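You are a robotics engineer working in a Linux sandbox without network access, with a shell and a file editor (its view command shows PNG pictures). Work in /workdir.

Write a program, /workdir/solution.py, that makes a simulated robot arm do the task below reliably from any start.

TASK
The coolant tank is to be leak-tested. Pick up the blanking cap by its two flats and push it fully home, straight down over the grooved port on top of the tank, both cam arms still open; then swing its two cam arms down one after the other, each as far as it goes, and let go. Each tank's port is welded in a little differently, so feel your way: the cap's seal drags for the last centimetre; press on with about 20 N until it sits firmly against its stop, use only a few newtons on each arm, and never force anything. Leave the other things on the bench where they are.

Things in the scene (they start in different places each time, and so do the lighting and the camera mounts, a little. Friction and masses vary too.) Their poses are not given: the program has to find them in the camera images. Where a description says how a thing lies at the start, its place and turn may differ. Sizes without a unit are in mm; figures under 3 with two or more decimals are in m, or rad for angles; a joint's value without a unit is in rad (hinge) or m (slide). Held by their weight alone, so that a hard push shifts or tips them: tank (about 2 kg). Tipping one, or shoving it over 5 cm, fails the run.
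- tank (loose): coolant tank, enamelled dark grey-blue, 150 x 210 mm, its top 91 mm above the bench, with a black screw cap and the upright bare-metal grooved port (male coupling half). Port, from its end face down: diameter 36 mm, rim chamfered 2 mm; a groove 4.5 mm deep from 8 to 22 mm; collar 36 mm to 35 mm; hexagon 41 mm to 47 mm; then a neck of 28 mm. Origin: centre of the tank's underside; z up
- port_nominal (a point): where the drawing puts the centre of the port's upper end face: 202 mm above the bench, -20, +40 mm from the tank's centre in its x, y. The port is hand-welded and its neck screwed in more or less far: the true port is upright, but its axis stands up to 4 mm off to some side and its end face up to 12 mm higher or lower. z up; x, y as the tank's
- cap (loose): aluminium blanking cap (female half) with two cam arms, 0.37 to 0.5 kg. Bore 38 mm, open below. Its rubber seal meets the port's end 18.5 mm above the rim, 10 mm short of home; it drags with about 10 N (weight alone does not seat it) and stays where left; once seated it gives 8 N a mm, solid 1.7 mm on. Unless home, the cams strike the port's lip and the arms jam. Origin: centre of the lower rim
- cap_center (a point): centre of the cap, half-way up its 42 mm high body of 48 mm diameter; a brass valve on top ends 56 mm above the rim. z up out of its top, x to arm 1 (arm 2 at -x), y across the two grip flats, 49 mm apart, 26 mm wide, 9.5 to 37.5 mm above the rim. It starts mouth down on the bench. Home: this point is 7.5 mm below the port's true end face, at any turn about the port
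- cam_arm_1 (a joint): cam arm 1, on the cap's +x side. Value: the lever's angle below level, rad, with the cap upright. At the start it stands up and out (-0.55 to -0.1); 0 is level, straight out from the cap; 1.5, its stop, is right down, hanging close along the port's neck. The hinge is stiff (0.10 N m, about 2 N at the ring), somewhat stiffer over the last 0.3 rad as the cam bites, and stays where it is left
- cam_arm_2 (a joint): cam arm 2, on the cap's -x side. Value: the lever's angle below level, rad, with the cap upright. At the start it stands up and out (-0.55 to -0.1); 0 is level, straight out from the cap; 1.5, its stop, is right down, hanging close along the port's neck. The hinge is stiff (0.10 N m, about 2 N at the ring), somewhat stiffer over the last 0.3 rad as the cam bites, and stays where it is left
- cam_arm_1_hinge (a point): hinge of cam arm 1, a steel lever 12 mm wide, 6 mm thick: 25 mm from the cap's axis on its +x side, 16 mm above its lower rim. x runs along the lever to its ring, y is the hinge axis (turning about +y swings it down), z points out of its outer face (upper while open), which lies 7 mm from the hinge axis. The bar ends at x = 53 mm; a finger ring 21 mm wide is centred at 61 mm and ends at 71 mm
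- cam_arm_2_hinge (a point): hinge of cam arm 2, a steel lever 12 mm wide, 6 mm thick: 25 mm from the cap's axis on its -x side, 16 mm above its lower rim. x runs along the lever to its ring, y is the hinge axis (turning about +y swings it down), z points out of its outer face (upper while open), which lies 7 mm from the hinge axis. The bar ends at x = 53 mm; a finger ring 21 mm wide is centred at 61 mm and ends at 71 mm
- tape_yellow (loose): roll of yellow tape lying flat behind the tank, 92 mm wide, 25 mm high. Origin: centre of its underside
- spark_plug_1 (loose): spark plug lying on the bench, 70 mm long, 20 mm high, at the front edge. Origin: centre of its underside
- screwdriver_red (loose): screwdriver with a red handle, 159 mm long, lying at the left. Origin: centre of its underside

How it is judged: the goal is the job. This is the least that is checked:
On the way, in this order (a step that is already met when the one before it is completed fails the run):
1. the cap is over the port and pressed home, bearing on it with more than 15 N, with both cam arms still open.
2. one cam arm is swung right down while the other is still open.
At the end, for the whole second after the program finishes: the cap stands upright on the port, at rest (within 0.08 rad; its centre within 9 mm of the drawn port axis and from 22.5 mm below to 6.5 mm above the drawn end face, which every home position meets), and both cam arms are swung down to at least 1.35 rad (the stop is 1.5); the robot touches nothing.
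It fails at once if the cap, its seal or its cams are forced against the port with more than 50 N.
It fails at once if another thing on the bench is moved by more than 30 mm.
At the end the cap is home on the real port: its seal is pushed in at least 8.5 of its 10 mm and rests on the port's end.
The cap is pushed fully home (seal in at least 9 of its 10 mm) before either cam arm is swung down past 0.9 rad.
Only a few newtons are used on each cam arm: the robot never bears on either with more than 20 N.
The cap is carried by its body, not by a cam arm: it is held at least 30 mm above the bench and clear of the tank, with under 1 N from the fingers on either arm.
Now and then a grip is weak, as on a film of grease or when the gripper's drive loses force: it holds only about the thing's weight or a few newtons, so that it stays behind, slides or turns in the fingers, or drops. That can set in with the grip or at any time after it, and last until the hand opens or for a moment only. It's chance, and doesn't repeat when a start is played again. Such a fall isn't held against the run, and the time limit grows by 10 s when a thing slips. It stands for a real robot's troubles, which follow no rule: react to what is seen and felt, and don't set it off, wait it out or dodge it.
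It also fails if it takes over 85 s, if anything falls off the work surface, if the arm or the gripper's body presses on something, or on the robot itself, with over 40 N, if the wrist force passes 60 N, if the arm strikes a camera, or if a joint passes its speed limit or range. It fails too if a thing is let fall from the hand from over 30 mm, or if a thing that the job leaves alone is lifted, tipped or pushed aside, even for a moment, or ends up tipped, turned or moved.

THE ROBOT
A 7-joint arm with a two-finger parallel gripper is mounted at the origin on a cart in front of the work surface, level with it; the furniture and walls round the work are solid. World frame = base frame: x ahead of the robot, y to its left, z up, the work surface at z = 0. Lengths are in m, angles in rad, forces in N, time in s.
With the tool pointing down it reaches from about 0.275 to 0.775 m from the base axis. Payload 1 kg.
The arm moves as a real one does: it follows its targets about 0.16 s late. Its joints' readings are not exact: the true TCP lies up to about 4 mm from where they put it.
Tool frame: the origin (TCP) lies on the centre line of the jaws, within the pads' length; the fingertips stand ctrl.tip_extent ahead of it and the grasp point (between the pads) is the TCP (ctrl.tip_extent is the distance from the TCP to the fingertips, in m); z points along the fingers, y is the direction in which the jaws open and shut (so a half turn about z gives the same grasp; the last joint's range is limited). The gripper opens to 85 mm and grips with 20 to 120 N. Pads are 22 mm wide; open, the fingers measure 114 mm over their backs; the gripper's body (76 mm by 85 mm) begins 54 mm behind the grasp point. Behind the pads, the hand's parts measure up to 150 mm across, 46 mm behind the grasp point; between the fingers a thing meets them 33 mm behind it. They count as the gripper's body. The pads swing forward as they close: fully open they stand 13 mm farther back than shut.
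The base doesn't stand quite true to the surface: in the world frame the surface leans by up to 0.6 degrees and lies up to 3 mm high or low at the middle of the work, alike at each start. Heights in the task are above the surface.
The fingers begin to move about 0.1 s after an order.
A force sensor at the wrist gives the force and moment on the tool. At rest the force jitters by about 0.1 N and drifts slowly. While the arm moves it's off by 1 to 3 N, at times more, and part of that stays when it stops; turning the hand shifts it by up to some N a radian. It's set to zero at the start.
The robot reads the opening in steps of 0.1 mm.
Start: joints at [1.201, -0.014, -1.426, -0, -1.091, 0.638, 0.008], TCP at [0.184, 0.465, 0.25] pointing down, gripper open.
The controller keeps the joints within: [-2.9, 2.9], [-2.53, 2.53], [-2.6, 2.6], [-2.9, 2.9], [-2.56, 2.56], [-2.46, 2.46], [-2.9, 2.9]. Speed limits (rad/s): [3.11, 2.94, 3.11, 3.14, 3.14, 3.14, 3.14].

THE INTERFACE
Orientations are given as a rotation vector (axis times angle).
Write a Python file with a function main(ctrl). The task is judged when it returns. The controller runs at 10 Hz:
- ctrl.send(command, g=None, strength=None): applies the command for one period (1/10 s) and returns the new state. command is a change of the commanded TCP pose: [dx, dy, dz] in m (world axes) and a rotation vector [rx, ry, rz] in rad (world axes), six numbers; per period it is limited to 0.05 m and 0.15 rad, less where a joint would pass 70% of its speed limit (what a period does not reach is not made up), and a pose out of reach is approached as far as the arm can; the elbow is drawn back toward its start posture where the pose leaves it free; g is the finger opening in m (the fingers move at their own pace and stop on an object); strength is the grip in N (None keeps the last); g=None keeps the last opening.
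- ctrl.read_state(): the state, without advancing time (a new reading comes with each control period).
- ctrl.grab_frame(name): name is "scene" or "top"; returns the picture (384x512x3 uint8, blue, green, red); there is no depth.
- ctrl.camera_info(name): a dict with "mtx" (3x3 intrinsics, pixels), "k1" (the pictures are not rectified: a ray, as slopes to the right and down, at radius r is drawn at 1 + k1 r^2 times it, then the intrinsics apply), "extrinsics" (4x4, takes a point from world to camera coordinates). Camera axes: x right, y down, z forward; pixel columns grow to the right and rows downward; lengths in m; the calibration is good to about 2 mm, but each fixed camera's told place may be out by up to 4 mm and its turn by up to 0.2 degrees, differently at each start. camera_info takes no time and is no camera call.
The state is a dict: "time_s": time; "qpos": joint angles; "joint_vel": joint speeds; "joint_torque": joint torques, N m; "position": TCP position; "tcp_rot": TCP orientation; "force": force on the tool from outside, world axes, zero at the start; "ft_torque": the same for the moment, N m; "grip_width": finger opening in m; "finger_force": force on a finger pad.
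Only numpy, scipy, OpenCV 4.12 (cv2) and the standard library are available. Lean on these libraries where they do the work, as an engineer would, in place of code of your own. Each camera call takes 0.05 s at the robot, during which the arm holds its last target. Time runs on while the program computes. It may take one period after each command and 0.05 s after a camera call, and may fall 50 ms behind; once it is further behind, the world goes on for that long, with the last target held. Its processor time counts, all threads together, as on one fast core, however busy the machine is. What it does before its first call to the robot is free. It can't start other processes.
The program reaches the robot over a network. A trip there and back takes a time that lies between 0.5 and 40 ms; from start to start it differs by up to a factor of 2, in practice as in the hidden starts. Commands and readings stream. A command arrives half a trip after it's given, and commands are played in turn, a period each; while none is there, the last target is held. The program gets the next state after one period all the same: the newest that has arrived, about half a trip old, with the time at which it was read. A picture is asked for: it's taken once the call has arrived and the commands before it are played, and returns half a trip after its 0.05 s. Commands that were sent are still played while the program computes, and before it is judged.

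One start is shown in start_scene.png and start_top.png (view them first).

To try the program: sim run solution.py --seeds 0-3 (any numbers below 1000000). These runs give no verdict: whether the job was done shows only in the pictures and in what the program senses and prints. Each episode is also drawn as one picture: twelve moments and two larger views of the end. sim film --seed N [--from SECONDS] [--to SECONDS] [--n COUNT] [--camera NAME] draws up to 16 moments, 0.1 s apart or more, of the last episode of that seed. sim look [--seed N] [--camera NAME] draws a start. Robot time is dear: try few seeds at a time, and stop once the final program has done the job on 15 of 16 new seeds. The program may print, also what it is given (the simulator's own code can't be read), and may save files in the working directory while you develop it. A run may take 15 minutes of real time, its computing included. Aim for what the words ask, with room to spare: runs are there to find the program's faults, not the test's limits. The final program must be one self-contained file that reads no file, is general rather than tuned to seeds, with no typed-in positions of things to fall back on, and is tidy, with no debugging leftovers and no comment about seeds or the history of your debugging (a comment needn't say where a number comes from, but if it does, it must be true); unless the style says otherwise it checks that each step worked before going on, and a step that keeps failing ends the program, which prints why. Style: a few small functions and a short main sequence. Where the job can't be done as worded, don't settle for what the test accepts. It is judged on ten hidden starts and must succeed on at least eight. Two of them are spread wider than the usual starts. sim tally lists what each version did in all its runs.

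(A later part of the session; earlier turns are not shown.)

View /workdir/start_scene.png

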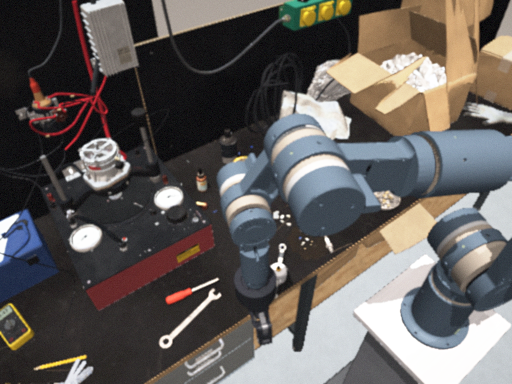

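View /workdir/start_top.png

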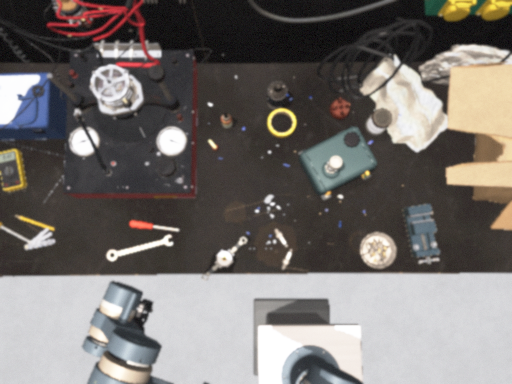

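```bash
cd /workdir; S(){ python3 dev/show.py dev/logs/$1.pkl $2 $3 | cut -c1-108 | sed 's/  */ /g'; echo; }; S 226932_711 3.5 6.5; S 226875_711 11.5 17.5; S 226875_711 27.5 31;  S 226875_711 36.5 41
```

```bash
cd /workdir; S(){ python3 dev/show.py dev/logs/$1.pkl $2 $3 | cut -c1-108 | sed 's/  */ /g'; echo; }; S 226932_711 20.5 37
```

View /workdir/pics/film_6_17.png

```text
 3.58 pick_u p 386.6 383.1 32.5 e -0.6 -0.1 -1.0 F -0.5 -1.1 11.6 M -170 83 1 w 47.8 ff 70
 3.68 pick_u p 386.6 383.1 32.3 e -0.6 -0.1 -1.2 F 1.2 0.1 0.8 M 144 -235 2 w 48.4 ff 37
 3.78 pick_u p 386.6 383.0 32.3 e -0.6 -0.1 -1.2 F 0.9 0.0 -0.9 M 38 -195 1 w 48.8 ff 13
 3.88 pick_u p 386.5 383.0 32.3 e -0.7 -0.2 -5.5 F 0.8 0.6 -0.8 M 94 -189 -2 w 48.8 ff 13
 3.98 pick_u p 385.7 382.1 33.7 e -1.5 -1.0 -14.9 F 1.5 1.0 -2.0 M 62 -180 -0 w 48.8 ff 12
 4.08 pick_u p 384.9 381.4 40.5 e -2.2 -1.8 -22.2 F 0.7 -1.0 -1.9 M -2 -69 1 w 48.8 ff 10
 4.18 pick_u p 385.6 382.1 53.5 e -1.5 -1.0 -23.3 F -3.1 0.4 -0.5 M -26 128 -6 w 48.6 ff 8
 4.28 pick_u p 387.4 383.9 68.8 e 0.2 0.7 -18.9 F 1.5 1.0 0.3 M -2 -21 4 w 40.5 ff 0
 4.38 let_go p 388.4 384.9 81.4 e 1.1 1.1 12.6 F -1.0 -0.2 1.2 M -17 20 1 w 40.1 ff 0
 4.48 let_go p 388.9 385.4 82.5 e 1.6 1.6 13.7 F -0.3 0.6 1.3 M -17 14 0 w 40.1 ff 0
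 4.58 let_go p 389.1 385.6 78.1 e 1.7 1.7 9.3 F 0.1 0.4 0.3 M 14 -18 -2 w 52.0 ff 0
 4.68 let_go p 387.9 384.4 73.1 e 0.6 0.6 4.4 F -0.3 -0.6 0.7 M -13 1 -9 w 66.5 ff 0
 4.78 let_go p 387.5 384.0 70.9 e 0.1 0.1 2.1 F 0.5 0.1 -0.4 M -8 5 6 w 80.1 ff 0
 4.88 let_go p 387.6 384.1 70.4 e 0.3 0.3 1.6 F 0.7 -0.1 0.1 M 2 -2 3 w 85.0 ff 0
 4.98 move_t p 387.7 384.2 70.3 e 0.3 0.3 -11.0 F 0.4 -0.1 -0.2 M -1 4 -4 w 85.0 ff 0
 5.08 move_t p 386.5 383.0 71.2 e -0.9 -0.9 -37.6 F 1.0 0.4 -2.9 M 26 -27 11 w 85.0 ff 0
 5.18 move_t p 383.8 380.3 86.0 e -3.5 -3.5 -50.3 F -0.4 -1.3 -3.2 M -25 30 2 w 85.0 ff 0
 5.28 move_t p 386.9 383.4 115.4 e -0.5 -0.4 -33.3 F 0.5 0.2 0.0 M -9 -4 5 w 85.0 ff 0
 5.38 clear_ p 389.8 386.4 140.7 e 9.4 -0.2 -11.5 F 0.4 1.2 0.1 M 2 -28 2 w 85.0 ff 0
 5.48 clear_ p 386.0 387.3 151.3 e 24.3 -6.7 -10.2 F 0.1 0.1 -0.4 M -39 -57 -2 w 85.0 ff 0
 5.58 clear_ p 373.9 392.0 159.2 e 39.1 -12.8 -15.7 F -1.1 1.6 0.3 M -28 -56 0 w 85.0 ff 0
 5.68 clear_ p 352.9 400.8 170.3 e 50.3 -16.6 -20.5 F 2.6 -0.5 -1.4 M -24 -47 1 w 85.0 ff 0
 5.78 clear_ p 324.7 412.2 184.4 e 55.8 -18.6 -23.2 F 0.5 -0.3 0.6 M -14 -26 7 w 85.0 ff 0
 5.88 clear_ p 292.6 424.9 199.8 e 55.7 -18.6 -23.7 F 1.7 -3.1 0.6 M 9 -13 -0 w 85.0 ff 0
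 5.98 clear_ p 259.1 436.2 213.4 e 49.2 -18.1 -23.5 F 0.4 0.1 -0.8 M -4 34 -10 w 85.0 ff 0
 6.08 clear_ p 229.4 447.7 227.6 e 38.2 -14.0 -18.6 F -2.5 -0.2 1.0 M 11 52 5 w 85.0 ff 0
 6.18 clear_ p 206.2 457.2 239.9 e 21.9 -7.2 -9.8 F -1.3 1.7 0.5 M 33 73 -2 w 85.0 ff 0
 6.28 clear_ p 191.9 462.9 247.3 e 7.6 -1.6 -2.4 F -1.0 -0.5 0.2 M 32 62 0 w 85.0 ff 0
 6.38 clear_ p 186.1 464.8 249.8 e 1.8 0.3 0.1 F -0.7 0.2 -0.5 M 12 30 -6 w 85.0 ff 0

11.58 press_ p 599.7 5.2 238.4 e 0.1 0.1 1.9 F -0.6 0.1 -5.2 M -30 -0 11 w 47.7 ff 73
11.68 press_ p 599.7 5.2 237.6 e 0.1 0.1 1.9 F -0.4 -0.0 -5.4 M -37 -9 4 w 47.7 ff 73
11.78 press_ p 599.7 5.2 236.8 e 0.1 0.1 1.9 F -0.8 -0.3 -5.5 M -35 -8 0 w 47.7 ff 73
11.88 press_ p 599.7 5.2 236.0 e 0.1 0.1 1.9 F 0.2 -0.0 -5.2 M -30 -8 -6 w 47.7 ff 73
11.98 press_ p 599.7 5.2 235.2 e 0.1 0.1 1.9 F 0.1 0.3 -5.6 M -25 -11 -1 w 47.7 ff 73
12.08 press_ p 599.7 5.2 234.4 e 0.1 0.1 1.9 F -0.3 -0.1 -5.3 M -29 -8 -0 w 47.7 ff 73
12.18 press_ p 599.7 5.2 233.6 e 0.1 0.1 1.9 F -0.3 -0.2 -5.1 M -23 -16 -3 w 47.7 ff 73
12.28 press_ p 599.7 5.2 232.8 e 0.1 0.1 1.9 F -0.2 -0.0 -4.9 M -32 -6 -1 w 47.7 ff 73
12.38 press_ p 599.7 5.2 232.0 e 0.1 0.1 1.9 F -0.2 0.0 -5.1 M -30 -7 2 w 47.7 ff 73
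12.48 press_ p 599.7 5.2 231.2 e 0.1 0.1 1.9 F -0.2 -0.2 -5.3 M -27 -9 -0 w 47.7 ff 73
12.58 press_ p 599.7 5.2 230.4 e 0.1 0.1 1.9 F -0.1 0.3 -5.6 M -21 -3 -5 w 47.7 ff 73
12.68 press_ p 599.7 5.2 229.6 e 0.1 0.1 1.9 F -0.1 0.1 -5.3 M -30 -9 5 w 47.7 ff 73
12.78 press_ p 599.7 5.2 228.8 e 0.1 0.1 1.9 F -0.5 -0.1 -5.2 M -26 -2 4 w 47.7 ff 73
12.88 press_ p 599.7 5.2 228.0 e 0.1 0.1 1.9 F -0.3 0.1 -5.2 M -45 -9 4 w 47.7 ff 73
12.98 press_ p 599.9 5.2 227.4 e 0.4 0.1 2.1 F 0.4 -1.0 -4.0 M -255 -101 -4 w 47.7 ff 73
13.08 press_ p 600.2 5.2 226.9 e 0.6 0.1 2.4 F -0.0 -1.7 -0.7 M -424 -114 -11 w 47.7 ff 73
13.18 press_ p 600.3 5.2 226.5 e 0.7 0.1 2.8 F -0.4 -1.4 1.6 M -413 -66 -20 w 47.7 ff 73
13.28 press_ p 600.6 5.1 225.8 e 1.0 0.1 2.8 F 1.4 -4.6 -3.3 M -853 -392 -21 w 47.7 ff 73
13.38 press_ p 600.7 4.8 224.1 e 1.0 0.2 1.9 F 4.2 -4.4 -4.1 M -857 -825 -7 w 47.7 ff 73
13.48 press_ p 600.6 4.6 222.9 e 0.5 0.4 1.6 F 4.0 -3.0 -4.2 M -626 -791 -11 w 47.7 ff 73
13.58 press_ p 600.6 4.4 222.2 e 0.0 0.4 1.7 F 3.4 -1.6 -5.1 M -372 -767 -9 w 47.7 ff 73
13.68 press_ p 600.6 4.3 221.4 e -0.3 0.3 1.7 F 3.4 -1.3 -4.3 M -296 -700 -15 w 47.7 ff 73
13.78 press_ p 600.7 4.2 220.6 e -0.6 0.2 1.6 F 2.4 -1.5 -3.9 M -241 -609 -9 w 47.7 ff 73
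13.88 press_ p 600.8 4.2 219.8 e -0.7 0.2 1.6 F 1.8 -0.3 -4.7 M -37 -436 -11 w 47.7 ff 72
13.98 press_ p 601.0 4.2 219.1 e -0.7 0.2 1.7 F 0.1 0.6 -5.4 M 58 -208 -2 w 47.4 ff 79
14.08 press_ p 601.0 4.2 218.2 e -0.7 0.2 1.7 F -0.4 0.6 -5.1 M 13 -101 7 w 47.4 ff 79
14.18 press_ p 601.1 4.2 217.4 e -0.6 0.2 1.6 F -0.4 0.3 -5.2 M -25 -15 6 w 47.4 ff 79
14.28 press_ p 601.3 4.2 216.7 e -0.4 0.2 1.7 F -0.1 0.1 -5.4 M -38 -11 -0 w 47.4 ff 79
14.38 press_ p 601.5 4.2 216.0 e -0.2 0.2 1.8 F -0.1 -0.1 -5.1 M -36 -8 2 w 47.4 ff 79
14.48 press_ p 601.6 4.2 215.2 e -0.0 0.3 1.9 F -0.2 0.0 -5.5 M -31 -0 -1 w 47.4 ff 79
14.58 press_ p 601.7 4.2 214.5 e 0.0 0.2 1.9 F -0.5 -0.2 -5.1 M -22 1 6 w 47.4 ff 79
14.68 press_ p 601.8 4.1 214.1 e 0.1 0.2 2.4 F -2.2 1.5 2.2 M 357 265 23 w 47.4 ff 80
14.78 press_ p 601.8 4.1 213.9 e 0.3 0.1 2.9 F -3.7 1.4 4.9 M 411 538 38 w 47.4 ff 80
14.88 press_ p 601.8 4.1 213.2 e 0.6 -0.0 2.7 F -3.2 1.3 5.4 M 391 446 27 w 47.4 ff 80
14.98 press_ p 601.8 4.1 212.3 e 0.8 -0.1 2.4 F -2.6 1.1 5.2 M 347 367 36 w 47.4 ff 80
15.08 press_ p 601.7 4.1 211.4 e 0.9 -0.2 2.1 F -2.2 0.3 5.2 M 305 244 24 w 47.4 ff 80
15.18 press_ p 601.7 4.1 210.6 e 1.0 -0.2 1.9 F -1.0 0.8 5.5 M 274 157 19 w 47.4 ff 80
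15.28 press_ p 601.7 4.1 209.9 e 1.0 -0.2 1.7 F -1.1 0.4 5.3 M 250 107 13 w 47.4 ff 80
15.38 press_ p 601.7 4.1 209.3 e 1.0 -0.2 1.7 F -0.5 0.5 5.4 M 226 84 4 w 47.4 ff 80
15.48 press_ p 601.7 4.1 208.9 e 1.0 -0.2 1.8 F -0.5 0.2 5.1 M 199 85 8 w 47.4 ff 80
15.58 press_ p 601.7 4.1 208.4 e 1.0 -0.2 2.0 F -0.8 0.3 4.9 M 176 90 13 w 47.4 ff 80
15.68 press_ p 601.7 4.1 207.9 e 1.0 -0.2 2.1 F -0.3 0.2 5.3 M 166 100 6 w 47.4 ff 80
15.78 press_ p 601.7 4.1 207.5 e 1.0 -0.2 2.2 F -0.1 -0.1 5.2 M 146 100 3 w 47.4 ff 80
15.88 press_ p 601.7 4.1 207.0 e 1.0 -0.2 2.3 F -0.5 -0.4 5.2 M 119 109 9 w 47.4 ff 80
15.98 press_ p 601.7 4.1 206.6 e 1.0 -0.2 2.4 F -0.4 -0.9 5.5 M 101 116 1 w 47.4 ff 80
16.08 press_ p 601.7 4.1 206.1 e 1.0 -0.2 2.5 F -0.9 -0.5 4.6 M 80 131 10 w 47.4 ff 80
16.18 press_ p 601.7 4.1 205.7 e 1.0 -0.2 2.7 F -0.8 -1.0 5.3 M 56 139 11 w 47.4 ff 80
16.28 press_ p 601.7 4.1 205.2 e 1.0 -0.2 2.8 F -0.9 -0.8 5.7 M 49 148 13 w 47.4 ff 80
16.38 press_ p 601.7 4.1 204.8 e 1.0 -0.2 2.9 F -1.1 -0.9 5.4 M 22 152 13 w 47.4 ff 80
16.48 press_ p 601.7 4.1 204.3 e 1.0 -0.2 3.0 F -1.2 -1.0 5.2 M 10 165 13 w 47.4 ff 80
16.58 press_ p 601.7 4.1 204.0 e 1.0 -0.2 3.2 F -2.2 -0.7 9.6 M 67 291 19 w 47.4 ff 81
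16.68 press_ p 601.7 4.1 203.9 e 1.2 -0.2 3.6 F -2.8 -0.8 11.7 M 97 440 29 w 47.4 ff 81
16.78 press_ p 601.8 4.1 203.9 e 1.4 -0.2 3.7 F -3.8 -0.7 16.3 M 151 605 32 w 47.4 ff 82
16.88 press_ p 601.8 4.1 203.8 e 1.8 -0.2 3.7 F -4.6 -0.7 20.5 M 195 731 33 w 47.4 ff 82
16.98 press_ p 601.8 4.1 203.7 e 2.3 -0.2 3.4 F -5.3 -0.6 25.6 M 248 843 32 w 47.4 ff 83
17.08 press_ p 601.8 4.1 203.7 e 2.8 -0.2 2.9 F -5.5 -0.4 30.9 M 283 926 33 w 47.4 ff 83
17.18 press_ p 601.8 4.1 203.6 e 2.9 -0.2 2.8 F -5.7 -0.3 35.0 M 310 985 26 w 47.4 ff 84
17.28 press_ p 601.8 4.1 203.6 e 2.9 -0.2 2.8 F -5.6 -0.5 33.1 M 304 959 28 w 47.4 ff 84
17.38 press_ p 601.8 4.1 203.6 e 2.8 -0.2 2.8 F -5.5 -0.4 33.3 M 299 926 35 w 47.4 ff 84
17.48 let_go p 601.8 4.1 203.6 e -0.0 -0.0 -0.0 F -5.5 -0.4 33.5 M 303 924 37 w 47.4 ff 84

27.58 push_t p 601.4 64.9 160.2 e 0.0 1.7 1.1 F -0.1 1.3 1.2 M 274 13 -4 w -0.0 ff 1
27.68 push_t p 601.3 64.4 159.6 e 0.0 1.7 1.0 F -0.1 0.7 1.9 M 281 -4 8 w -0.0 ff 1
27.78 push_t p 601.3 63.8 159.1 e 0.0 1.7 0.9 F -0.3 0.9 1.8 M 291 -8 11 w -0.0 ff 1
27.88 push_t p 601.3 63.3 158.6 e 0.0 1.7 0.8 F 0.0 1.1 1.8 M 304 -13 5 w -0.0 ff 1
27.98 push_t p 601.3 62.8 158.1 e 0.0 1.7 0.8 F 0.2 0.9 1.8 M 305 -18 7 w -0.0 ff 1
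28.08 push_t p 601.3 62.3 157.6 e -0.0 1.8 0.7 F -0.0 1.2 1.7 M 321 -14 5 w -0.0 ff 1
28.18 push_t p 601.3 61.7 157.0 e -0.0 1.8 0.6 F 0.3 1.3 1.6 M 322 -26 12 w -0.0 ff 1
28.28 push_t p 601.4 61.0 156.6 e 0.0 1.5 0.7 F 0.0 1.4 1.9 M 346 -1 2 w -0.0 ff 1
28.38 push_t p 601.4 60.3 156.2 e 0.1 1.4 0.7 F -0.1 1.6 2.0 M 340 10 -8 w -0.0 ff 1
28.48 push_t p 601.4 59.7 155.7 e 0.1 1.3 0.6 F -0.1 2.0 1.7 M 356 9 -3 w -0.0 ff 1
28.58 push_t p 601.5 59.1 155.3 e 0.1 1.3 0.6 F 0.0 1.8 1.3 M 366 12 5 w -0.0 ff 1
28.68 push_t p 601.5 58.5 154.8 e 0.1 1.2 0.6 F -0.1 2.2 1.7 M 373 2 -4 w -0.0 ff 1
28.78 push_t p 601.5 58.0 154.3 e 0.1 1.2 0.6 F -0.0 2.2 2.2 M 376 -2 -9 w -0.0 ff 1
28.88 push_t p 601.5 57.4 153.8 e 0.1 1.2 0.5 F 0.3 2.2 1.3 M 385 -19 1 w -0.0 ff 1
28.98 push_t p 601.5 56.9 153.3 e 0.1 1.2 0.5 F 0.1 1.7 1.7 M 391 -16 11 w -0.0 ff 1
29.08 push_t p 601.5 56.4 152.9 e 0.1 1.3 0.5 F 0.0 3.0 3.3 M 495 7 -1 w -0.0 ff 2
29.18 push_t p 601.5 56.0 152.5 e 0.1 1.4 0.5 F -0.5 4.7 4.0 M 625 46 -20 w -0.0 ff 2
29.28 push_t p 601.5 55.6 152.1 e 0.1 1.0 0.1 F -0.5 4.5 4.5 M 641 31 -16 w -0.0 ff 2
29.38 push_t p 601.5 55.3 152.0 e 0.1 0.8 0.2 F -0.4 4.6 2.6 M 805 24 -16 w -0.0 ff 2
29.48 push_t p 601.5 55.1 152.0 e 0.1 0.7 0.2 F -0.2 5.1 1.6 M 936 4 -6 w -0.0 ff 2
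29.58 push_t p 601.5 55.0 151.9 e 0.1 0.6 0.2 F 0.0 4.8 0.5 M 965 8 0 w -0.0 ff 2
29.68 push_t p 601.5 54.9 152.0 e 0.1 0.6 0.2 F -0.0 4.9 0.0 M 1042 27 -15 w -0.0 ff 2
29.78 push_t p 601.6 54.9 152.0 e 0.2 0.6 0.3 F -0.1 5.2 -0.3 M 1106 49 -30 w -0.0 ff 3
29.88 swing_ p 601.6 54.9 152.0 e 0.2 -2.1 -0.6 F -0.3 5.3 -0.3 M 1125 68 -31 w -0.0 ff 3
29.98 swing_ p 601.6 54.9 152.0 e 0.2 -8.4 -2.6 F -0.3 4.8 -0.3 M 1089 54 -30 w -0.0 ff 3
30.08 swing_ p 601.0 57.0 152.7 e -0.4 -13.9 -4.4 F -0.1 1.3 -1.8 M 502 -6 5 w 0.0 ff 1
30.18 swing_ p 601.0 63.4 157.1 e -0.3 -13.8 -2.1 F -0.3 -0.4 -0.5 M 215 12 -1 w 0.0 ff 0
30.28 swing_ p 602.4 71.2 161.0 e 1.0 -8.7 1.0 F -1.1 -0.7 -0.2 M 233 3 2 w 0.0 ff 0
30.38 move_t p 602.6 76.5 162.1 e 1.3 -3.4 -4.1 F -0.2 -0.2 -0.6 M 251 -5 -4 w 0.0 ff 0
30.48 move_t p 601.5 78.2 164.4 e 0.1 -1.7 -17.9 F -0.2 -0.8 -2.0 M 239 1 3 w 0.0 ff 0
30.58 move_t p 600.3 78.3 171.4 e -1.1 -1.6 -32.8 F 0.3 -1.0 -1.4 M 253 0 3 w 0.0 ff 0
30.68 move_t p 600.3 78.7 187.5 e -1.1 -1.2 -40.7 F 0.6 -0.2 -1.6 M 239 1 -1 w 0.0 ff 0
30.78 move_t p 601.3 79.9 211.2 e -0.0 0.1 -39.0 F 0.8 0.0 0.9 M 220 -4 -2 w 0.0 ff 0
30.88 move_t p 601.9 81.2 234.6 e 0.6 1.3 -31.6 F 1.7 -0.1 0.3 M 210 0 3 w 0.0 ff 0
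30.98 move_t p 602.3 81.9 253.9 e 0.9 2.0 -18.6 F -0.7 -0.4 0.4 M 208 5 -4 w 0.0 ff 0

36.58 push_t p 602.4 -54.4 158.6 e 0.1 -1.0 0.8 F -0.4 -1.3 2.3 M -232 26 10 w -0.0 ff 1
36.68 push_t p 602.3 -53.9 158.1 e 0.1 -1.1 0.8 F -0.4 -0.8 2.4 M -243 8 9 w -0.0 ff 1
36.78 push_t p 602.3 -53.4 157.6 e 0.0 -1.1 0.7 F -0.3 -1.4 2.2 M -242 12 15 w -0.0 ff 1
36.88 push_t p 602.3 -52.9 157.1 e 0.0 -1.1 0.6 F -0.2 -1.5 2.3 M -243 9 4 w -0.0 ff 1
36.98 push_t p 602.3 -52.4 156.6 e 0.0 -1.1 0.6 F -0.1 -1.3 2.1 M -250 3 1 w -0.0 ff 1
37.08 push_t p 602.3 -51.8 156.0 e -0.0 -1.1 0.5 F 0.2 -1.1 2.4 M -262 -7 2 w -0.0 ff 1
37.18 push_t p 602.2 -51.3 155.5 e -0.0 -1.1 0.5 F 0.6 -1.1 2.2 M -268 -10 -8 w -0.0 ff 1
37.28 push_t p 602.2 -50.6 155.1 e -0.0 -1.0 0.5 F 0.1 -1.4 2.3 M -316 12 9 w -0.0 ff 1
37.38 push_t p 602.2 -49.9 154.6 e -0.0 -0.8 0.5 F -0.1 -1.4 2.8 M -281 18 19 w -0.0 ff 1
37.48 push_t p 602.2 -49.3 154.2 e -0.0 -0.7 0.4 F 0.4 -1.6 2.5 M -289 23 13 w -0.0 ff 1
37.58 push_t p 602.2 -48.7 153.7 e -0.0 -0.7 0.4 F 0.0 -1.2 2.2 M -305 25 13 w -0.0 ff 1
37.68 push_t p 602.2 -48.1 153.2 e -0.0 -0.6 0.4 F 0.2 -1.7 2.0 M -322 25 7 w -0.0 ff 1
37.78 push_t p 602.2 -47.6 152.7 e -0.0 -0.6 0.3 F -0.1 -1.8 2.3 M -318 12 14 w -0.0 ff 1
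37.88 push_t p 602.2 -47.0 152.2 e -0.0 -0.6 0.3 F -0.2 -1.4 1.8 M -324 9 4 w -0.0 ff 1
37.98 push_t p 602.2 -46.5 152.1 e -0.0 -0.6 0.6 F -0.4 -1.6 1.4 M -432 31 25 w -0.0 ff 1
38.08 push_t p 602.2 -46.0 152.0 e 0.0 -0.7 0.9 F -0.5 -2.0 1.1 M -475 43 30 w -0.0 ff 1
38.18 push_t p 602.2 -45.5 151.7 e 0.0 -0.7 1.1 F -0.6 -2.2 1.6 M -408 49 30 w -0.0 ff 1
38.28 push_t p 602.3 -45.0 151.5 e 0.0 -0.7 1.3 F -0.7 -2.4 2.4 M -359 73 32 w -0.0 ff 1
38.38 push_t p 602.3 -44.2 151.2 e 0.1 -0.5 1.5 F -0.6 -1.7 1.8 M -359 83 42 w -0.0 ff 1
38.48 push_t p 602.3 -43.7 150.7 e 0.1 -0.5 1.4 F -0.2 -2.1 2.1 M -384 47 27 w -0.0 ff 1
38.58 push_t p 602.3 -43.2 150.2 e 0.1 -0.5 1.4 F -0.0 -2.2 2.2 M -385 23 18 w -0.0 ff 1
38.68 push_t p 602.3 -42.7 149.7 e 0.0 -0.6 1.4 F 0.1 -2.2 2.2 M -390 -1 1 w -0.0 ff 1
38.78 push_t p 602.2 -42.1 149.3 e 0.0 -0.6 1.4 F -0.3 -1.9 2.1 M -397 -9 2 w -0.0 ff 1
38.88 push_t p 602.2 -41.6 148.8 e -0.0 -0.6 1.3 F -0.4 -2.4 2.1 M -412 -13 -3 w -0.0 ff 1
38.98 push_t p 602.1 -41.1 148.3 e -0.1 -0.6 1.3 F -0.1 -2.0 2.4 M -408 -28 -1 w -0.0 ff 1
39.08 push_t p 602.1 -40.6 147.9 e -0.1 -0.6 1.3 F -0.2 -2.7 3.1 M -453 19 19 w -0.0 ff 1
39.18 push_t p 602.2 -40.2 147.6 e 0.1 -0.8 1.5 F -0.5 -4.4 5.1 M -566 126 68 w -0.0 ff 2
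39.28 push_t p 602.3 -39.9 147.4 e 0.2 -0.8 1.5 F -0.8 -4.9 5.5 M -689 189 92 w -0.0 ff 3
39.38 push_t p 602.4 -39.7 147.3 e 0.3 -0.7 1.5 F -1.1 -5.7 6.4 M -790 232 102 w -0.0 ff 3
39.48 push_t p 602.5 -39.6 147.2 e 0.3 -0.5 1.4 F -1.5 -6.3 6.9 M -837 272 127 w -0.0 ff 3
39.58 push_t p 602.5 -39.5 147.2 e 0.3 -0.3 1.2 F -1.4 -6.1 7.0 M -803 258 121 w -0.0 ff 3
39.68 push_t p 602.5 -39.5 147.2 e 0.3 -0.2 1.1 F -1.5 -6.1 7.2 M -806 260 123 w -0.0 ff 3
39.78 swing_ p 602.5 -39.5 147.2 e 0.3 2.4 0.1 F -1.3 -6.2 7.0 M -798 264 121 w -0.0 ff 3
39.88 swing_ p 602.5 -39.6 147.2 e 0.1 8.7 -2.1 F -1.6 -5.5 6.8 M -762 253 119 w -0.0 ff 3
39.98 swing_ p 602.1 -41.6 147.5 e -0.5 14.1 -4.5 F 0.3 -0.2 0.2 M -280 -32 -6 w -0.0 ff 0
40.08 swing_ p 602.2 -47.7 151.5 e -0.4 14.3 -2.7 F 0.2 0.2 -1.1 M -230 2 6 w 0.0 ff 0
40.18 swing_ p 603.9 -55.5 155.4 e 1.2 9.1 0.2 F -0.4 -0.8 -0.1 M -251 -0 4 w 0.0 ff 0
40.28 move_t p 604.4 -60.9 156.8 e 1.7 3.7 -3.4 F -0.3 0.1 -0.0 M -265 5 2 w 0.0 ff 0
40.38 move_t p 603.6 -62.7 158.8 e 0.9 1.9 -14.7 F -0.5 -0.3 -0.8 M -264 -2 2 w 0.0 ff 0
40.48 move_t p 602.1 -62.6 164.4 e -0.6 1.9 -27.9 F 0.4 0.0 -1.7 M -263 -13 3 w 0.0 ff 0
40.58 move_t p 601.7 -62.9 177.4 e -1.0 1.6 -36.4 F -1.5 -1.7 -1.1 M -261 -14 -4 w 0.0 ff 0
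40.68 move_t p 602.6 -63.9 198.5 e -0.1 0.7 -36.9 F -1.3 -0.6 0.3 M -245 -6 1 w 0.0 ff 0
40.78 move_t p 603.4 -65.1 221.6 e 0.7 -0.5 -32.6 F -0.0 0.8 1.2 M -235 4 -1 w 0.0 ff 0
40.88 move_t p 603.6 -66.1 242.0 e 0.9 -1.6 -25.5 F -1.2 0.2 1.6 M -243 0 2 w 0.0 ff 0
40.98 move_t p 603.9 -65.8 258.4 e 1.1 -1.3 -14.1 F 0.0 -0.8 1.4 M -223 6 2 w 0.0 ff 0
```

```text
20.52 press_ p 666.7 -34.4 244.8 e 0.3 0.3 0.9 F -0.0 -0.1 -4.5 M -1 -0 -1 w 47.8 ff 73
20.62 press_ p 666.8 -34.4 244.9 e 0.3 0.3 0.9 F 0.1 -0.1 -4.4 M -3 -7 0 w 47.8 ff 73
20.73 press_ p 666.8 -34.4 244.7 e 0.3 0.3 0.8 F 0.4 -0.0 -4.4 M -3 -3 -6 w 47.8 ff 73
20.82 press_ p 666.7 -34.4 244.6 e 0.2 0.4 0.6 F -0.1 -0.1 -4.2 M -4 -7 -3 w 47.8 ff 73
20.93 press_ p 666.7 -34.4 244.5 e 0.2 0.4 1.3 F 0.1 -0.0 -4.1 M 4 -1 2 w 47.8 ff 73
21.02 press_ p 666.7 -34.4 244.1 e 0.2 0.4 1.8 F 0.4 0.5 -3.9 M -3 -6 -0 w 47.8 ff 73
21.12 press_ p 666.6 -34.4 243.3 e 0.1 0.4 1.8 F 0.2 0.2 -4.1 M -7 -10 -5 w 47.8 ff 73
21.23 press_ p 666.6 -34.4 242.5 e 0.1 0.4 1.8 F -0.7 0.3 -4.0 M -7 -19 6 w 47.8 ff 73
21.32 press_ p 666.5 -34.4 241.7 e 0.1 0.4 1.8 F 0.1 0.4 -4.1 M -5 -6 2 w 47.8 ff 73
21.43 press_ p 666.5 -34.4 241.0 e 0.1 0.4 1.8 F 0.2 0.1 -4.2 M -3 -9 7 w 47.8 ff 73
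21.52 press_ p 666.5 -34.4 240.2 e 0.0 0.4 1.9 F 0.2 0.1 -4.1 M -2 -5 -0 w 47.8 ff 73
21.62 press_ p 666.5 -34.4 239.4 e 0.0 0.4 1.9 F -0.1 0.1 -4.1 M -10 -6 -1 w 47.8 ff 73
21.73 press_ p 666.5 -34.4 238.7 e 0.0 0.4 2.0 F -0.0 -0.2 -3.7 M 0 -6 -4 w 47.8 ff 73
21.82 press_ p 666.5 -34.4 237.9 e 0.0 0.4 2.0 F 0.6 -0.8 -3.3 M -62 -58 -3 w 47.8 ff 73
21.93 press_ p 666.6 -34.4 237.7 e 0.2 0.3 2.6 F -0.2 -0.8 0.5 M -100 21 -6 w 47.8 ff 73
22.02 press_ p 666.8 -34.4 237.6 e 0.3 0.3 3.3 F -1.1 -1.1 6.0 M -89 115 -6 w 47.8 ff 74
22.12 press_ p 666.8 -34.4 237.5 e 0.3 0.3 3.8 F -2.1 -0.7 9.6 M -90 261 -7 w 47.8 ff 74
22.23 press_ p 666.9 -34.4 237.4 e 0.5 0.3 4.1 F -2.6 -0.6 11.8 M -92 342 -8 w 47.8 ff 75
22.32 press_ p 666.9 -34.4 237.4 e 0.8 0.3 4.3 F -3.0 -0.6 13.6 M -100 371 -7 w 47.8 ff 75
22.43 press_ p 666.9 -34.4 237.4 e 0.8 0.3 4.3 F -3.4 -0.7 14.2 M -97 409 -5 w 47.8 ff 75
22.52 press_ p 666.9 -34.4 237.3 e 0.8 0.3 4.3 F -3.4 -0.8 14.3 M -91 424 -9 w 47.8 ff 75
22.62 press_ p 667.0 -34.4 237.3 e 0.9 0.3 4.3 F -3.4 -1.0 14.0 M -100 409 -16 w 47.8 ff 75
22.73 seat_c p 667.0 -34.4 237.3 e 0.8 0.3 2.8 F -3.5 -0.8 14.1 M -96 403 -14 w 47.8 ff 75
22.82 seat_c p 667.0 -34.4 237.3 e 0.6 0.2 -0.8 F -3.3 -0.9 14.0 M -107 403 -17 w 47.8 ff 75
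22.93 seat_c p 667.0 -34.4 237.4 e 0.3 0.1 -5.0 F -1.7 -1.1 7.8 M -119 151 -11 w 47.8 ff 74
23.02 seat_c p 666.1 -34.4 239.0 e -0.7 0.1 -7.1 F -0.5 -0.6 -4.1 M -2 10 -2 w 47.8 ff 73
23.12 seat_c p 666.1 -34.4 243.8 e -0.9 0.1 -3.7 F -0.6 -0.6 -3.4 M 1 7 -0 w 47.8 ff 73
23.23 seat_c p 667.3 -34.4 248.9 e 0.6 0.9 1.8 F 0.7 -0.3 -3.5 M -6 -5 4 w 47.8 ff 73
23.32 seat_c p 667.7 -34.5 249.9 e 1.4 2.5 3.9 F 0.0 0.4 -3.7 M 9 -8 -1 w 47.8 ff 73
23.43 seat_c p 667.2 -35.5 249.0 e 1.2 2.4 3.4 F -0.1 -0.1 -3.9 M 5 -9 -4 w 47.8 ff 73
23.52 press_ p 667.1 -36.9 248.7 e 1.0 1.1 3.2 F -0.5 -0.2 -3.8 M -4 -15 -6 w 47.8 ff 73
23.62 press_ p 667.0 -37.6 248.7 e 1.0 0.4 3.1 F 0.1 0.1 -4.0 M -5 -8 -3 w 47.8 ff 73
23.73 press_ p 666.7 -37.7 248.1 e 0.7 0.3 2.6 F 0.0 -0.2 -3.7 M 1 -8 -7 w 47.8 ff 73
23.82 press_ p 666.2 -37.6 247.2 e 0.2 0.3 1.7 F -0.1 -0.5 -3.5 M -6 -15 -9 w 47.8 ff 73
23.93 press_ p 665.9 -37.6 246.7 e -0.1 0.3 1.2 F -0.1 -0.3 -3.7 M -8 -9 3 w 47.8 ff 73
24.02 press_ p 665.9 -37.6 246.5 e -0.2 0.3 1.8 F -0.1 0.1 -3.8 M -4 -9 -6 w 47.8 ff 73
24.12 press_ p 666.1 -37.6 246.1 e 0.0 0.3 2.1 F 0.5 0.2 -3.5 M 2 -17 -1 w 47.8 ff 73
24.23 press_ p 666.0 -37.6 245.2 e -0.0 0.3 2.1 F 0.6 -0.1 -3.4 M -8 -15 4 w 47.8 ff 73
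24.32 press_ p 665.9 -37.6 244.3 e -0.1 0.3 2.0 F 0.2 -0.1 -3.8 M -6 -9 -7 w 47.8 ff 73
24.43 press_ p 665.9 -37.6 243.5 e -0.1 0.3 2.0 F -0.0 -0.3 -3.9 M 0 -20 -9 w 47.8 ff 73
24.52 press_ p 665.9 -37.6 242.7 e -0.2 0.3 2.0 F 0.0 -0.5 -4.1 M -1 -12 1 w 47.8 ff 73
24.62 press_ p 665.8 -37.6 241.7 e -0.2 0.3 1.8 F 0.4 -0.3 -4.0 M -2 -15 -5 w 47.8 ff 73
24.73 press_ p 665.8 -37.6 240.6 e -0.3 0.3 1.5 F 0.0 -0.6 -4.3 M -2 -8 -3 w 47.8 ff 73
24.82 press_ p 665.7 -37.6 239.9 e -0.3 0.3 1.5 F -0.3 -0.1 -4.0 M -2 -20 -0 w 47.8 ff 73
24.93 press_ p 665.7 -37.6 239.1 e -0.3 0.3 1.6 F 0.1 -0.1 -4.1 M -5 -19 -14 w 47.8 ff 73
25.02 press_ p 665.7 -37.6 238.5 e -0.3 0.3 1.7 F -0.3 -0.4 1.2 M 34 34 6 w 47.8 ff 73
25.12 press_ p 665.8 -37.6 238.3 e -0.2 0.3 2.4 F -1.6 -0.5 5.7 M 68 272 23 w 47.8 ff 74
25.23 press_ p 665.9 -37.6 238.0 e -0.1 0.3 2.8 F -3.2 -0.8 11.7 M 114 516 38 w 47.8 ff 74
25.32 press_ p 666.0 -37.6 237.9 e -0.0 0.3 2.6 F -4.3 -1.2 15.8 M 138 675 71 w 47.8 ff 75
25.43 press_ p 666.0 -37.7 237.8 e 0.0 0.3 2.5 F -4.8 -1.2 17.2 M 155 776 67 w 47.8 ff 75
25.52 press_ p 666.0 -37.7 237.8 e 0.0 0.3 2.5 F -5.1 -1.2 17.7 M 154 810 75 w 47.8 ff 75
25.62 seat_c p 666.0 -37.7 237.8 e 0.0 0.3 0.5 F -5.2 -1.1 17.6 M 157 819 79 w 47.8 ff 75
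25.73 seat_c p 666.0 -37.7 237.8 e 0.0 0.2 -3.9 F -5.2 -1.1 17.6 M 163 819 81 w 47.8 ff 75
25.82 seat_c p 665.9 -37.6 238.0 e -0.1 0.1 -8.1 F -3.0 -0.7 9.4 M 112 425 40 w 47.8 ff 74
25.93 seat_c p 665.6 -37.6 239.6 e -0.4 0.0 -8.4 F 0.8 -0.3 -4.7 M 2 -20 -4 w 47.8 ff 73
26.02 seat_c p 665.6 -37.6 243.3 e -0.3 -1.0 -4.4 F -0.2 0.1 -3.7 M -3 7 1 w 47.8 ff 73
26.12 seat_c p 666.5 -37.7 246.2 e 0.7 -3.4 -0.9 F -0.1 -0.5 -3.7 M 1 -14 -6 w 47.8 ff 73
26.23 seat_c p 666.5 -37.4 246.5 e 1.0 -5.5 0.2 F -0.4 -0.5 -4.2 M -36 -9 -12 w 47.8 ff 73
26.32 seat_c p 666.5 -35.3 246.5 e 1.1 -4.4 0.4 F -0.8 -0.1 -4.2 M -1 -3 -7 w 47.8 ff 73
26.43 press_ p 666.3 -32.7 246.4 e 0.9 -1.9 0.4 F 0.1 0.1 -4.1 M 20 2 -1 w 47.8 ff 73
26.52 press_ p 666.2 -31.3 246.4 e 0.8 -0.5 0.3 F 0.1 -0.3 -4.4 M 9 -11 -11 w 47.8 ff 73
26.62 press_ p 666.0 -30.9 246.1 e 0.6 -0.0 0.0 F 0.1 -0.7 -4.1 M 4 -18 -13 w 47.8 ff 73
26.73 press_ p 665.5 -30.8 245.8 e 0.1 0.1 -0.3 F -0.5 -0.8 -4.4 M 8 -10 -18 w 47.8 ff 73
26.82 press_ p 665.2 -30.7 246.1 e -0.2 0.1 0.1 F -0.3 -0.6 -3.6 M -2 -18 -4 w 47.8 ff 73
26.93 press_ p 665.5 -30.7 246.5 e 0.0 0.2 1.3 F -0.4 -0.5 -4.0 M -7 -17 -12 w 47.8 ff 73
27.02 press_ p 665.5 -30.6 246.4 e 0.1 0.2 1.9 F -0.1 -0.5 -4.3 M 4 -20 -14 w 47.8 ff 73
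27.12 press_ p 665.4 -30.6 245.6 e 0.0 0.3 1.9 F -0.2 -0.1 -4.5 M -2 -12 -4 w 47.8 ff 73
27.23 press_ p 665.4 -30.6 244.7 e -0.1 0.3 1.8 F 0.5 -0.4 -4.7 M -8 -10 0 w 47.8 ff 73
27.32 press_ p 665.3 -30.6 243.8 e -0.1 0.3 1.8 F -0.2 -0.0 -4.1 M 5 -12 -6 w 47.8 ff 73
27.43 press_ p 665.3 -30.6 243.1 e -0.1 0.3 1.8 F -0.5 -0.2 -4.0 M 1 -16 -5 w 47.8 ff 73
27.52 press_ p 665.3 -30.6 242.3 e -0.1 0.3 1.8 F -0.1 -0.4 -4.0 M 3 -10 -6 w 47.8 ff 73
27.62 press_ p 665.2 -30.6 241.5 e -0.2 0.3 1.8 F 0.0 -0.4 -4.2 M 2 -15 -4 w 47.8 ff 73
27.73 press_ p 665.2 -30.6 240.7 e -0.2 0.3 1.9 F 0.2 0.3 -3.7 M -2 -12 10 w 47.8 ff 73
27.82 press_ p 665.2 -30.6 239.9 e -0.3 0.3 1.9 F -0.2 -0.2 -4.2 M 0 -9 -2 w 47.8 ff 73
27.93 press_ p 665.1 -30.6 239.1 e -0.3 0.3 1.9 F -0.0 0.0 -4.3 M -4 -10 -4 w 47.8 ff 73
28.02 press_ p 665.2 -30.6 238.8 e -0.2 0.3 2.3 F -0.6 0.5 1.5 M -7 132 -9 w 47.8 ff 73
28.12 press_ p 665.2 -30.6 238.7 e -0.2 0.3 3.0 F -1.7 0.9 5.2 M -13 303 -26 w 47.8 ff 74
28.23 press_ p 665.2 -30.6 238.5 e -0.1 0.3 3.5 F -2.3 1.1 9.4 M -14 444 -41 w 47.8 ff 74
28.32 press_ p 665.3 -30.6 238.4 e 0.0 0.2 3.9 F -3.3 1.2 11.8 M -9 557 -48 w 47.8 ff 74
28.43 press_ p 665.3 -30.5 238.4 e 0.0 0.2 3.8 F -3.4 0.9 13.1 M -120 625 -58 w 47.8 ff 75
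28.52 press_ p 665.3 -30.5 238.4 e 0.0 0.3 3.8 F -3.7 -0.1 13.4 M -306 659 -71 w 47.8 ff 75
28.62 press_ p 665.3 -30.5 238.4 e 0.0 0.3 3.8 F -3.8 0.0 13.4 M -299 700 -73 w 47.8 ff 75
28.73 seat_c p 665.3 -30.5 238.4 e 0.0 0.2 2.3 F -3.8 -0.0 13.6 M -297 705 -76 w 47.8 ff 75
28.82 seat_c p 665.3 -30.5 238.4 e 0.0 0.2 -1.2 F -3.8 -0.0 13.5 M -296 692 -77 w 47.8 ff 75
28.93 seat_c p 665.3 -30.5 238.4 e 0.0 0.1 -5.3 F -3.3 0.1 11.9 M -309 607 -68 w 47.8 ff 75
29.02 seat_c p 665.0 -30.4 239.5 e -0.3 0.1 -7.7 F 0.2 -0.5 -4.8 M -28 -22 -12 w 47.8 ff 73
29.12 seat_c p 664.7 -30.2 243.4 e -0.6 0.2 -5.3 F 0.1 -0.5 -4.9 M 1 12 -3 w 47.8 ff 73
29.23 seat_c p 665.8 -30.2 247.9 e 0.1 1.1 -0.5 F -0.1 -1.1 -3.1 M -7 -12 -6 w 47.8 ff 73
29.32 seat_c p 666.3 -30.2 250.4 e -0.4 3.0 2.4 F 0.3 -0.1 -4.5 M -6 -9 2 w 47.8 ff 73
29.43 seat_c p 666.4 -30.2 251.3 e -1.5 5.3 3.9 F 0.0 -0.0 -3.8 M -2 2 0 w 47.8 ff 73
29.52 seat_c p 666.6 -31.4 250.1 e -2.2 6.1 3.2 F 0.1 0.5 -3.9 M 28 25 -3 w 47.8 ff 73
29.62 seat_c p 667.8 -34.1 248.4 e -1.5 4.2 1.8 F 0.2 -1.2 -4.3 M -17 -20 -2 w 47.8 ff 73
29.73 press_ p 668.7 -36.5 247.4 e -0.6 1.8 0.7 F 0.1 0.3 -3.7 M -27 -16 4 w 47.8 ff 73
29.82 press_ p 669.0 -37.5 247.2 e -0.2 0.8 0.5 F -0.2 -0.2 -4.5 M -15 -11 -2 w 47.8 ff 73
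29.93 press_ p 669.2 -37.8 247.3 e -0.1 0.5 0.6 F -0.4 -0.5 -4.2 M -10 -13 -6 w 47.8 ff 73
30.02 press_ p 669.3 -37.8 247.3 e 0.0 0.5 0.6 F -0.5 -0.4 -4.2 M 4 -14 -9 w 47.8 ff 73
30.12 press_ p 669.3 -37.9 247.3 e 0.1 0.4 0.7 F -0.3 -0.3 -4.1 M -12 -14 -1 w 47.8 ff 73
30.23 press_ p 669.4 -37.9 247.4 e 0.1 0.4 1.5 F -0.3 0.0 -4.0 M -2 -3 -2 w 47.8 ff 73
30.32 press_ p 669.5 -38.0 247.4 e 0.2 0.3 2.3 F -0.1 -0.2 -4.0 M 3 -16 -5 w 47.8 ff 73
30.43 press_ p 669.5 -38.0 247.4 e 0.3 0.3 3.1 F -0.2 -0.1 -4.0 M -3 -12 -4 w 47.8 ff 73
30.52 press_ p 669.6 -38.0 247.4 e 0.3 0.3 3.9 F -0.4 -0.1 -4.2 M -1 -8 -4 w 47.8 ff 73
30.62 press_ p 670.0 -38.0 247.3 e 0.8 0.3 4.6 F -0.4 -0.2 -3.6 M 2 -29 -8 w 47.8 ff 73
30.73 press_ p 670.0 -38.0 245.8 e 0.8 0.3 3.9 F 0.1 -0.1 -4.0 M -6 -12 -1 w 47.8 ff 73
30.82 press_ p 669.6 -38.0 243.9 e 0.3 0.3 2.8 F -0.1 -0.4 -4.0 M -0 -1 3 w 47.8 ff 73
30.93 press_ p 669.4 -38.0 242.6 e 0.1 0.3 2.3 F -0.1 -0.6 -3.9 M -4 -11 -3 w 47.8 ff 73
31.02 press_ p 669.4 -38.0 241.7 e 0.1 0.3 2.2 F -0.2 -0.6 -4.1 M 1 -12 -3 w 47.8 ff 73
31.12 press_ p 669.5 -38.0 240.8 e 0.2 0.3 2.2 F -0.1 -0.4 -4.4 M -2 -5 -4 w 47.8 ff 73
31.23 press_ p 669.4 -38.0 240.0 e 0.2 0.3 2.1 F 0.3 -0.5 -4.2 M 4 -9 -7 w 47.8 ff 73
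31.32 press_ p 669.4 -38.0 239.1 e 0.2 0.3 2.1 F 0.4 -0.4 -4.0 M -0 -9 3 w 47.8 ff 73
31.43 press_ p 669.5 -38.0 238.4 e 0.2 0.3 2.1 F -0.2 -0.1 -0.8 M 23 38 5 w 47.8 ff 73
31.52 press_ p 669.6 -38.0 238.1 e 0.3 0.3 2.6 F -1.2 0.1 3.0 M 74 229 32 w 47.8 ff 73
31.62 press_ p 669.7 -38.0 237.7 e 0.4 0.3 3.0 F -2.4 -0.4 8.6 M 120 414 42 w 47.8 ff 74
31.73 press_ p 669.8 -38.0 237.5 e 0.6 0.3 3.2 F -3.7 -0.4 13.4 M 157 588 66 w 47.8 ff 75
31.82 press_ p 669.8 -38.0 237.3 e 1.0 0.3 3.2 F -4.4 -0.6 17.7 M 187 724 70 w 47.8 ff 75
31.93 press_ p 669.9 -38.1 237.0 e 1.5 0.3 3.0 F -4.7 -0.4 22.3 M 267 705 90 w 47.8 ff 76
32.02 press_ p 671.0 -38.0 236.2 e 3.0 0.4 1.9 F 0.8 10.0 9.6 M 2165 -200 79 w 47.8 ff 74
32.12 press_ p 671.2 -38.0 235.8 e 3.3 -1.0 1.9 F -0.0 8.4 22.7 M 2186 -132 42 w 47.8 ff 76
32.23 press_ p 671.2 -38.0 235.7 e 3.3 -1.0 1.9 F -0.7 8.4 24.8 M 2187 -3 58 w 47.8 ff 76
32.33 press_ p 671.2 -38.0 235.5 e 3.3 -1.0 1.6 F -0.1 8.5 25.2 M 2199 -14 43 w 47.8 ff 76
32.42 press_ p 671.2 -38.0 235.4 e 3.3 -1.0 1.6 F -0.3 8.4 24.7 M 2206 16 52 w 47.8 ff 76
32.52 seat_c p 671.2 -38.0 235.4 e 2.9 -0.9 0.1 F -0.4 8.5 24.8 M 2205 21 59 w 47.8 ff 76
32.62 seat_c p 671.2 -38.0 235.4 e 2.1 -0.7 -3.3 F -0.6 8.3 24.7 M 2205 26 52 w 47.8 ff 76
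32.73 seat_c p 671.1 -37.9 235.8 e 1.1 -0.3 -7.1 F 1.7 9.5 8.9 M 2130 -399 12 w 47.8 ff 74
32.83 seat_c p 670.5 -38.1 237.7 e -0.4 -0.2 -8.6 F 0.8 1.5 -3.5 M 186 -192 0 w 47.8 ff 73
32.92 seat_c p 670.0 -38.0 240.9 e -1.2 -0.1 -6.8 F -0.5 -0.6 -4.3 M -4 19 -4 w 47.8 ff 73
33.02 seat_c p 671.3 -38.1 245.0 e 1.2 -0.4 -2.5 F 0.0 0.1 -3.7 M -11 -23 -1 w 47.8 ff 73
33.12 seat_c p 671.7 -38.1 246.5 e 4.1 -1.0 -0.3 F 0.1 -0.1 -4.4 M 1 -57 -4 w 47.8 ff 73
33.23 seat_c p 670.1 -38.1 246.0 e 5.0 -1.5 -0.1 F 0.5 -0.8 -4.6 M 1 -57 2 w 47.8 ff 73
33.33 seat_c p 667.3 -37.9 245.1 e 3.3 -1.7 -0.7 F 0.2 0.5 -4.7 M -5 -18 9 w 47.8 ff 73
33.42 press_ p 665.0 -37.7 245.0 e 1.0 -1.4 -0.7 F -0.3 0.1 -4.7 M -5 19 2 w 47.8 ff 73
33.52 press_ p 664.2 -37.0 245.9 e 0.2 -0.8 0.1 F -0.6 -0.1 -4.3 M -5 7 0 w 47.8 ff 73
33.62 press_ p 664.3 -36.5 246.5 e 0.3 -0.3 0.7 F -0.1 -0.0 -3.9 M 3 -19 4 w 47.8 ff 73
33.73 press_ p 664.3 -36.2 246.5 e 0.3 0.0 0.8 F -0.1 -0.4 -4.0 M -0 -6 -9 w 47.8 ff 73
33.83 press_ p 664.2 -36.1 246.3 e 0.2 0.2 0.6 F -0.0 0.0 -3.9 M -10 -8 -2 w 47.8 ff 73
33.92 press_ p 664.2 -36.0 246.2 e 0.2 0.2 1.3 F -0.1 -0.2 -4.1 M 1 -3 -1 w 47.8 ff 73
34.02 press_ p 664.2 -36.0 246.0 e 0.2 0.3 1.8 F 0.2 -0.4 -4.1 M -7 -7 -4 w 47.8 ff 73
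34.12 press_ p 664.1 -36.0 245.3 e 0.1 0.3 1.9 F 0.3 -0.0 -3.8 M 3 -6 -3 w 47.8 ff 73
34.23 press_ p 664.0 -36.0 244.4 e 0.0 0.3 1.9 F 0.3 -0.0 -4.3 M 1 -6 -1 w 47.8 ff 73
34.33 press_ p 664.0 -35.9 243.6 e -0.0 0.3 1.9 F 0.3 -0.1 -3.9 M -11 -12 -3 w 47.8 ff 73
34.42 press_ p 664.0 -35.9 242.8 e -0.0 0.3 1.9 F 0.1 0.1 -3.9 M -5 -6 7 w 47.8 ff 73
34.52 press_ p 663.9 -35.9 242.0 e -0.1 0.3 1.9 F 0.3 0.1 -4.3 M -0 -3 -2 w 47.8 ff 73
34.62 press_ p 663.9 -35.9 241.3 e -0.1 0.3 1.9 F -0.1 0.3 -4.3 M -1 -7 1 w 47.8 ff 73
34.73 press_ p 663.9 -35.9 240.5 e -0.1 0.3 1.9 F 0.0 -0.1 -4.3 M -8 -4 6 w 47.8 ff 73
34.83 press_ p 663.8 -35.9 239.7 e -0.2 0.3 2.0 F -0.1 -0.1 -4.2 M -1 -20 -4 w 47.8 ff 73
34.92 press_ p 663.8 -35.9 238.9 e -0.2 0.3 2.0 F -0.2 -0.4 -4.2 M 4 -17 -5 w 47.8 ff 73
35.02 press_ p 663.8 -35.9 238.3 e -0.2 0.3 2.2 F -0.8 -0.3 -0.1 M 39 22 -6 w 47.8 ff 73
35.12 press_ p 663.9 -35.9 238.0 e -0.1 0.3 2.7 F -1.5 -0.4 3.7 M 65 163 21 w 47.8 ff 74
35.23 press_ p 664.0 -35.9 237.8 e 0.0 0.3 3.2 F -2.0 -0.5 7.4 M 75 274 28 w 47.8 ff 74
35.33 press_ p 664.0 -36.0 237.7 e 0.2 0.3 3.6 F -2.6 -0.4 10.0 M 72 369 41 w 47.8 ff 74
35.42 press_ p 664.0 -36.0 237.7 e 0.4 0.3 4.0 F -3.3 -0.6 12.1 M 73 449 33 w 47.8 ff 75
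35.52 press_ p 664.1 -36.0 237.6 e 0.4 0.3 3.9 F -3.7 -0.5 13.5 M 69 483 31 w 47.8 ff 75
35.62 press_ p 664.0 -36.0 237.6 e 0.4 0.3 3.9 F -3.6 -0.5 13.6 M 77 505 36 w 47.8 ff 75
35.73 press_ p 664.1 -36.0 237.6 e 0.4 0.3 3.9 F -3.6 -0.6 13.6 M 69 526 38 w 47.8 ff 75
35.83 seat_c p 664.1 -36.0 237.6 e 0.4 0.3 2.4 F -3.7 -0.6 13.7 M 75 545 47 w 47.8 ff 75
35.92 seat_c p 664.1 -36.0 237.6 e 0.3 0.2 -1.1 F -3.7 -0.6 13.7 M 72 543 30 w 47.8 ff 75
36.02 seat_c p 664.1 -36.0 237.7 e 0.2 0.1 -5.3 F -2.0 -0.4 10.2 M 56 279 25 w 47.8 ff 75
36.12 seat_c p 663.6 -35.9 239.0 e -0.4 0.1 -7.5 F 0.0 0.3 -5.3 M -3 -20 0 w 47.8 ff 73
36.23 seat_c p 663.5 -35.8 243.3 e -0.5 0.1 -4.7 F 0.2 0.5 -3.9 M -5 9 -8 w 47.8 ff 73
36.33 seat_c p 664.7 -35.7 248.0 e -0.4 1.2 0.6 F -0.2 0.5 -3.6 M 0 -16 -2 w 47.8 ff 73
36.42 seat_c p 665.3 -35.7 250.5 e -1.7 2.8 4.0 F -0.5 -0.1 -4.3 M -4 3 2 w 47.8 ff 73
36.52 seat_c p 665.6 -35.7 249.6 e -2.4 3.7 3.6 F 0.0 -0.1 -4.0 M -0 5 -9 w 47.8 ff 73
36.62 move_t p 666.2 -36.0 247.5 e -1.7 3.4 -4.4 F -0.0 -0.1 -4.9 M 16 -17 -4 w 47.8 ff 73
36.73 move_t p 666.7 -37.1 249.0 e -1.3 2.3 -16.0 F -0.2 0.3 -5.0 M -11 -29 1 w 47.8 ff 73
36.83 move_t p 666.9 -38.0 257.6 e -1.1 1.4 -20.5 F 0.5 0.8 -5.0 M -7 9 -0 w 47.8 ff 73
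36.92 move_t p 668.1 -38.6 270.9 e 0.1 0.8 -13.1 F -0.1 -0.2 -3.8 M -7 -7 -4 w 47.8 ff 73
```

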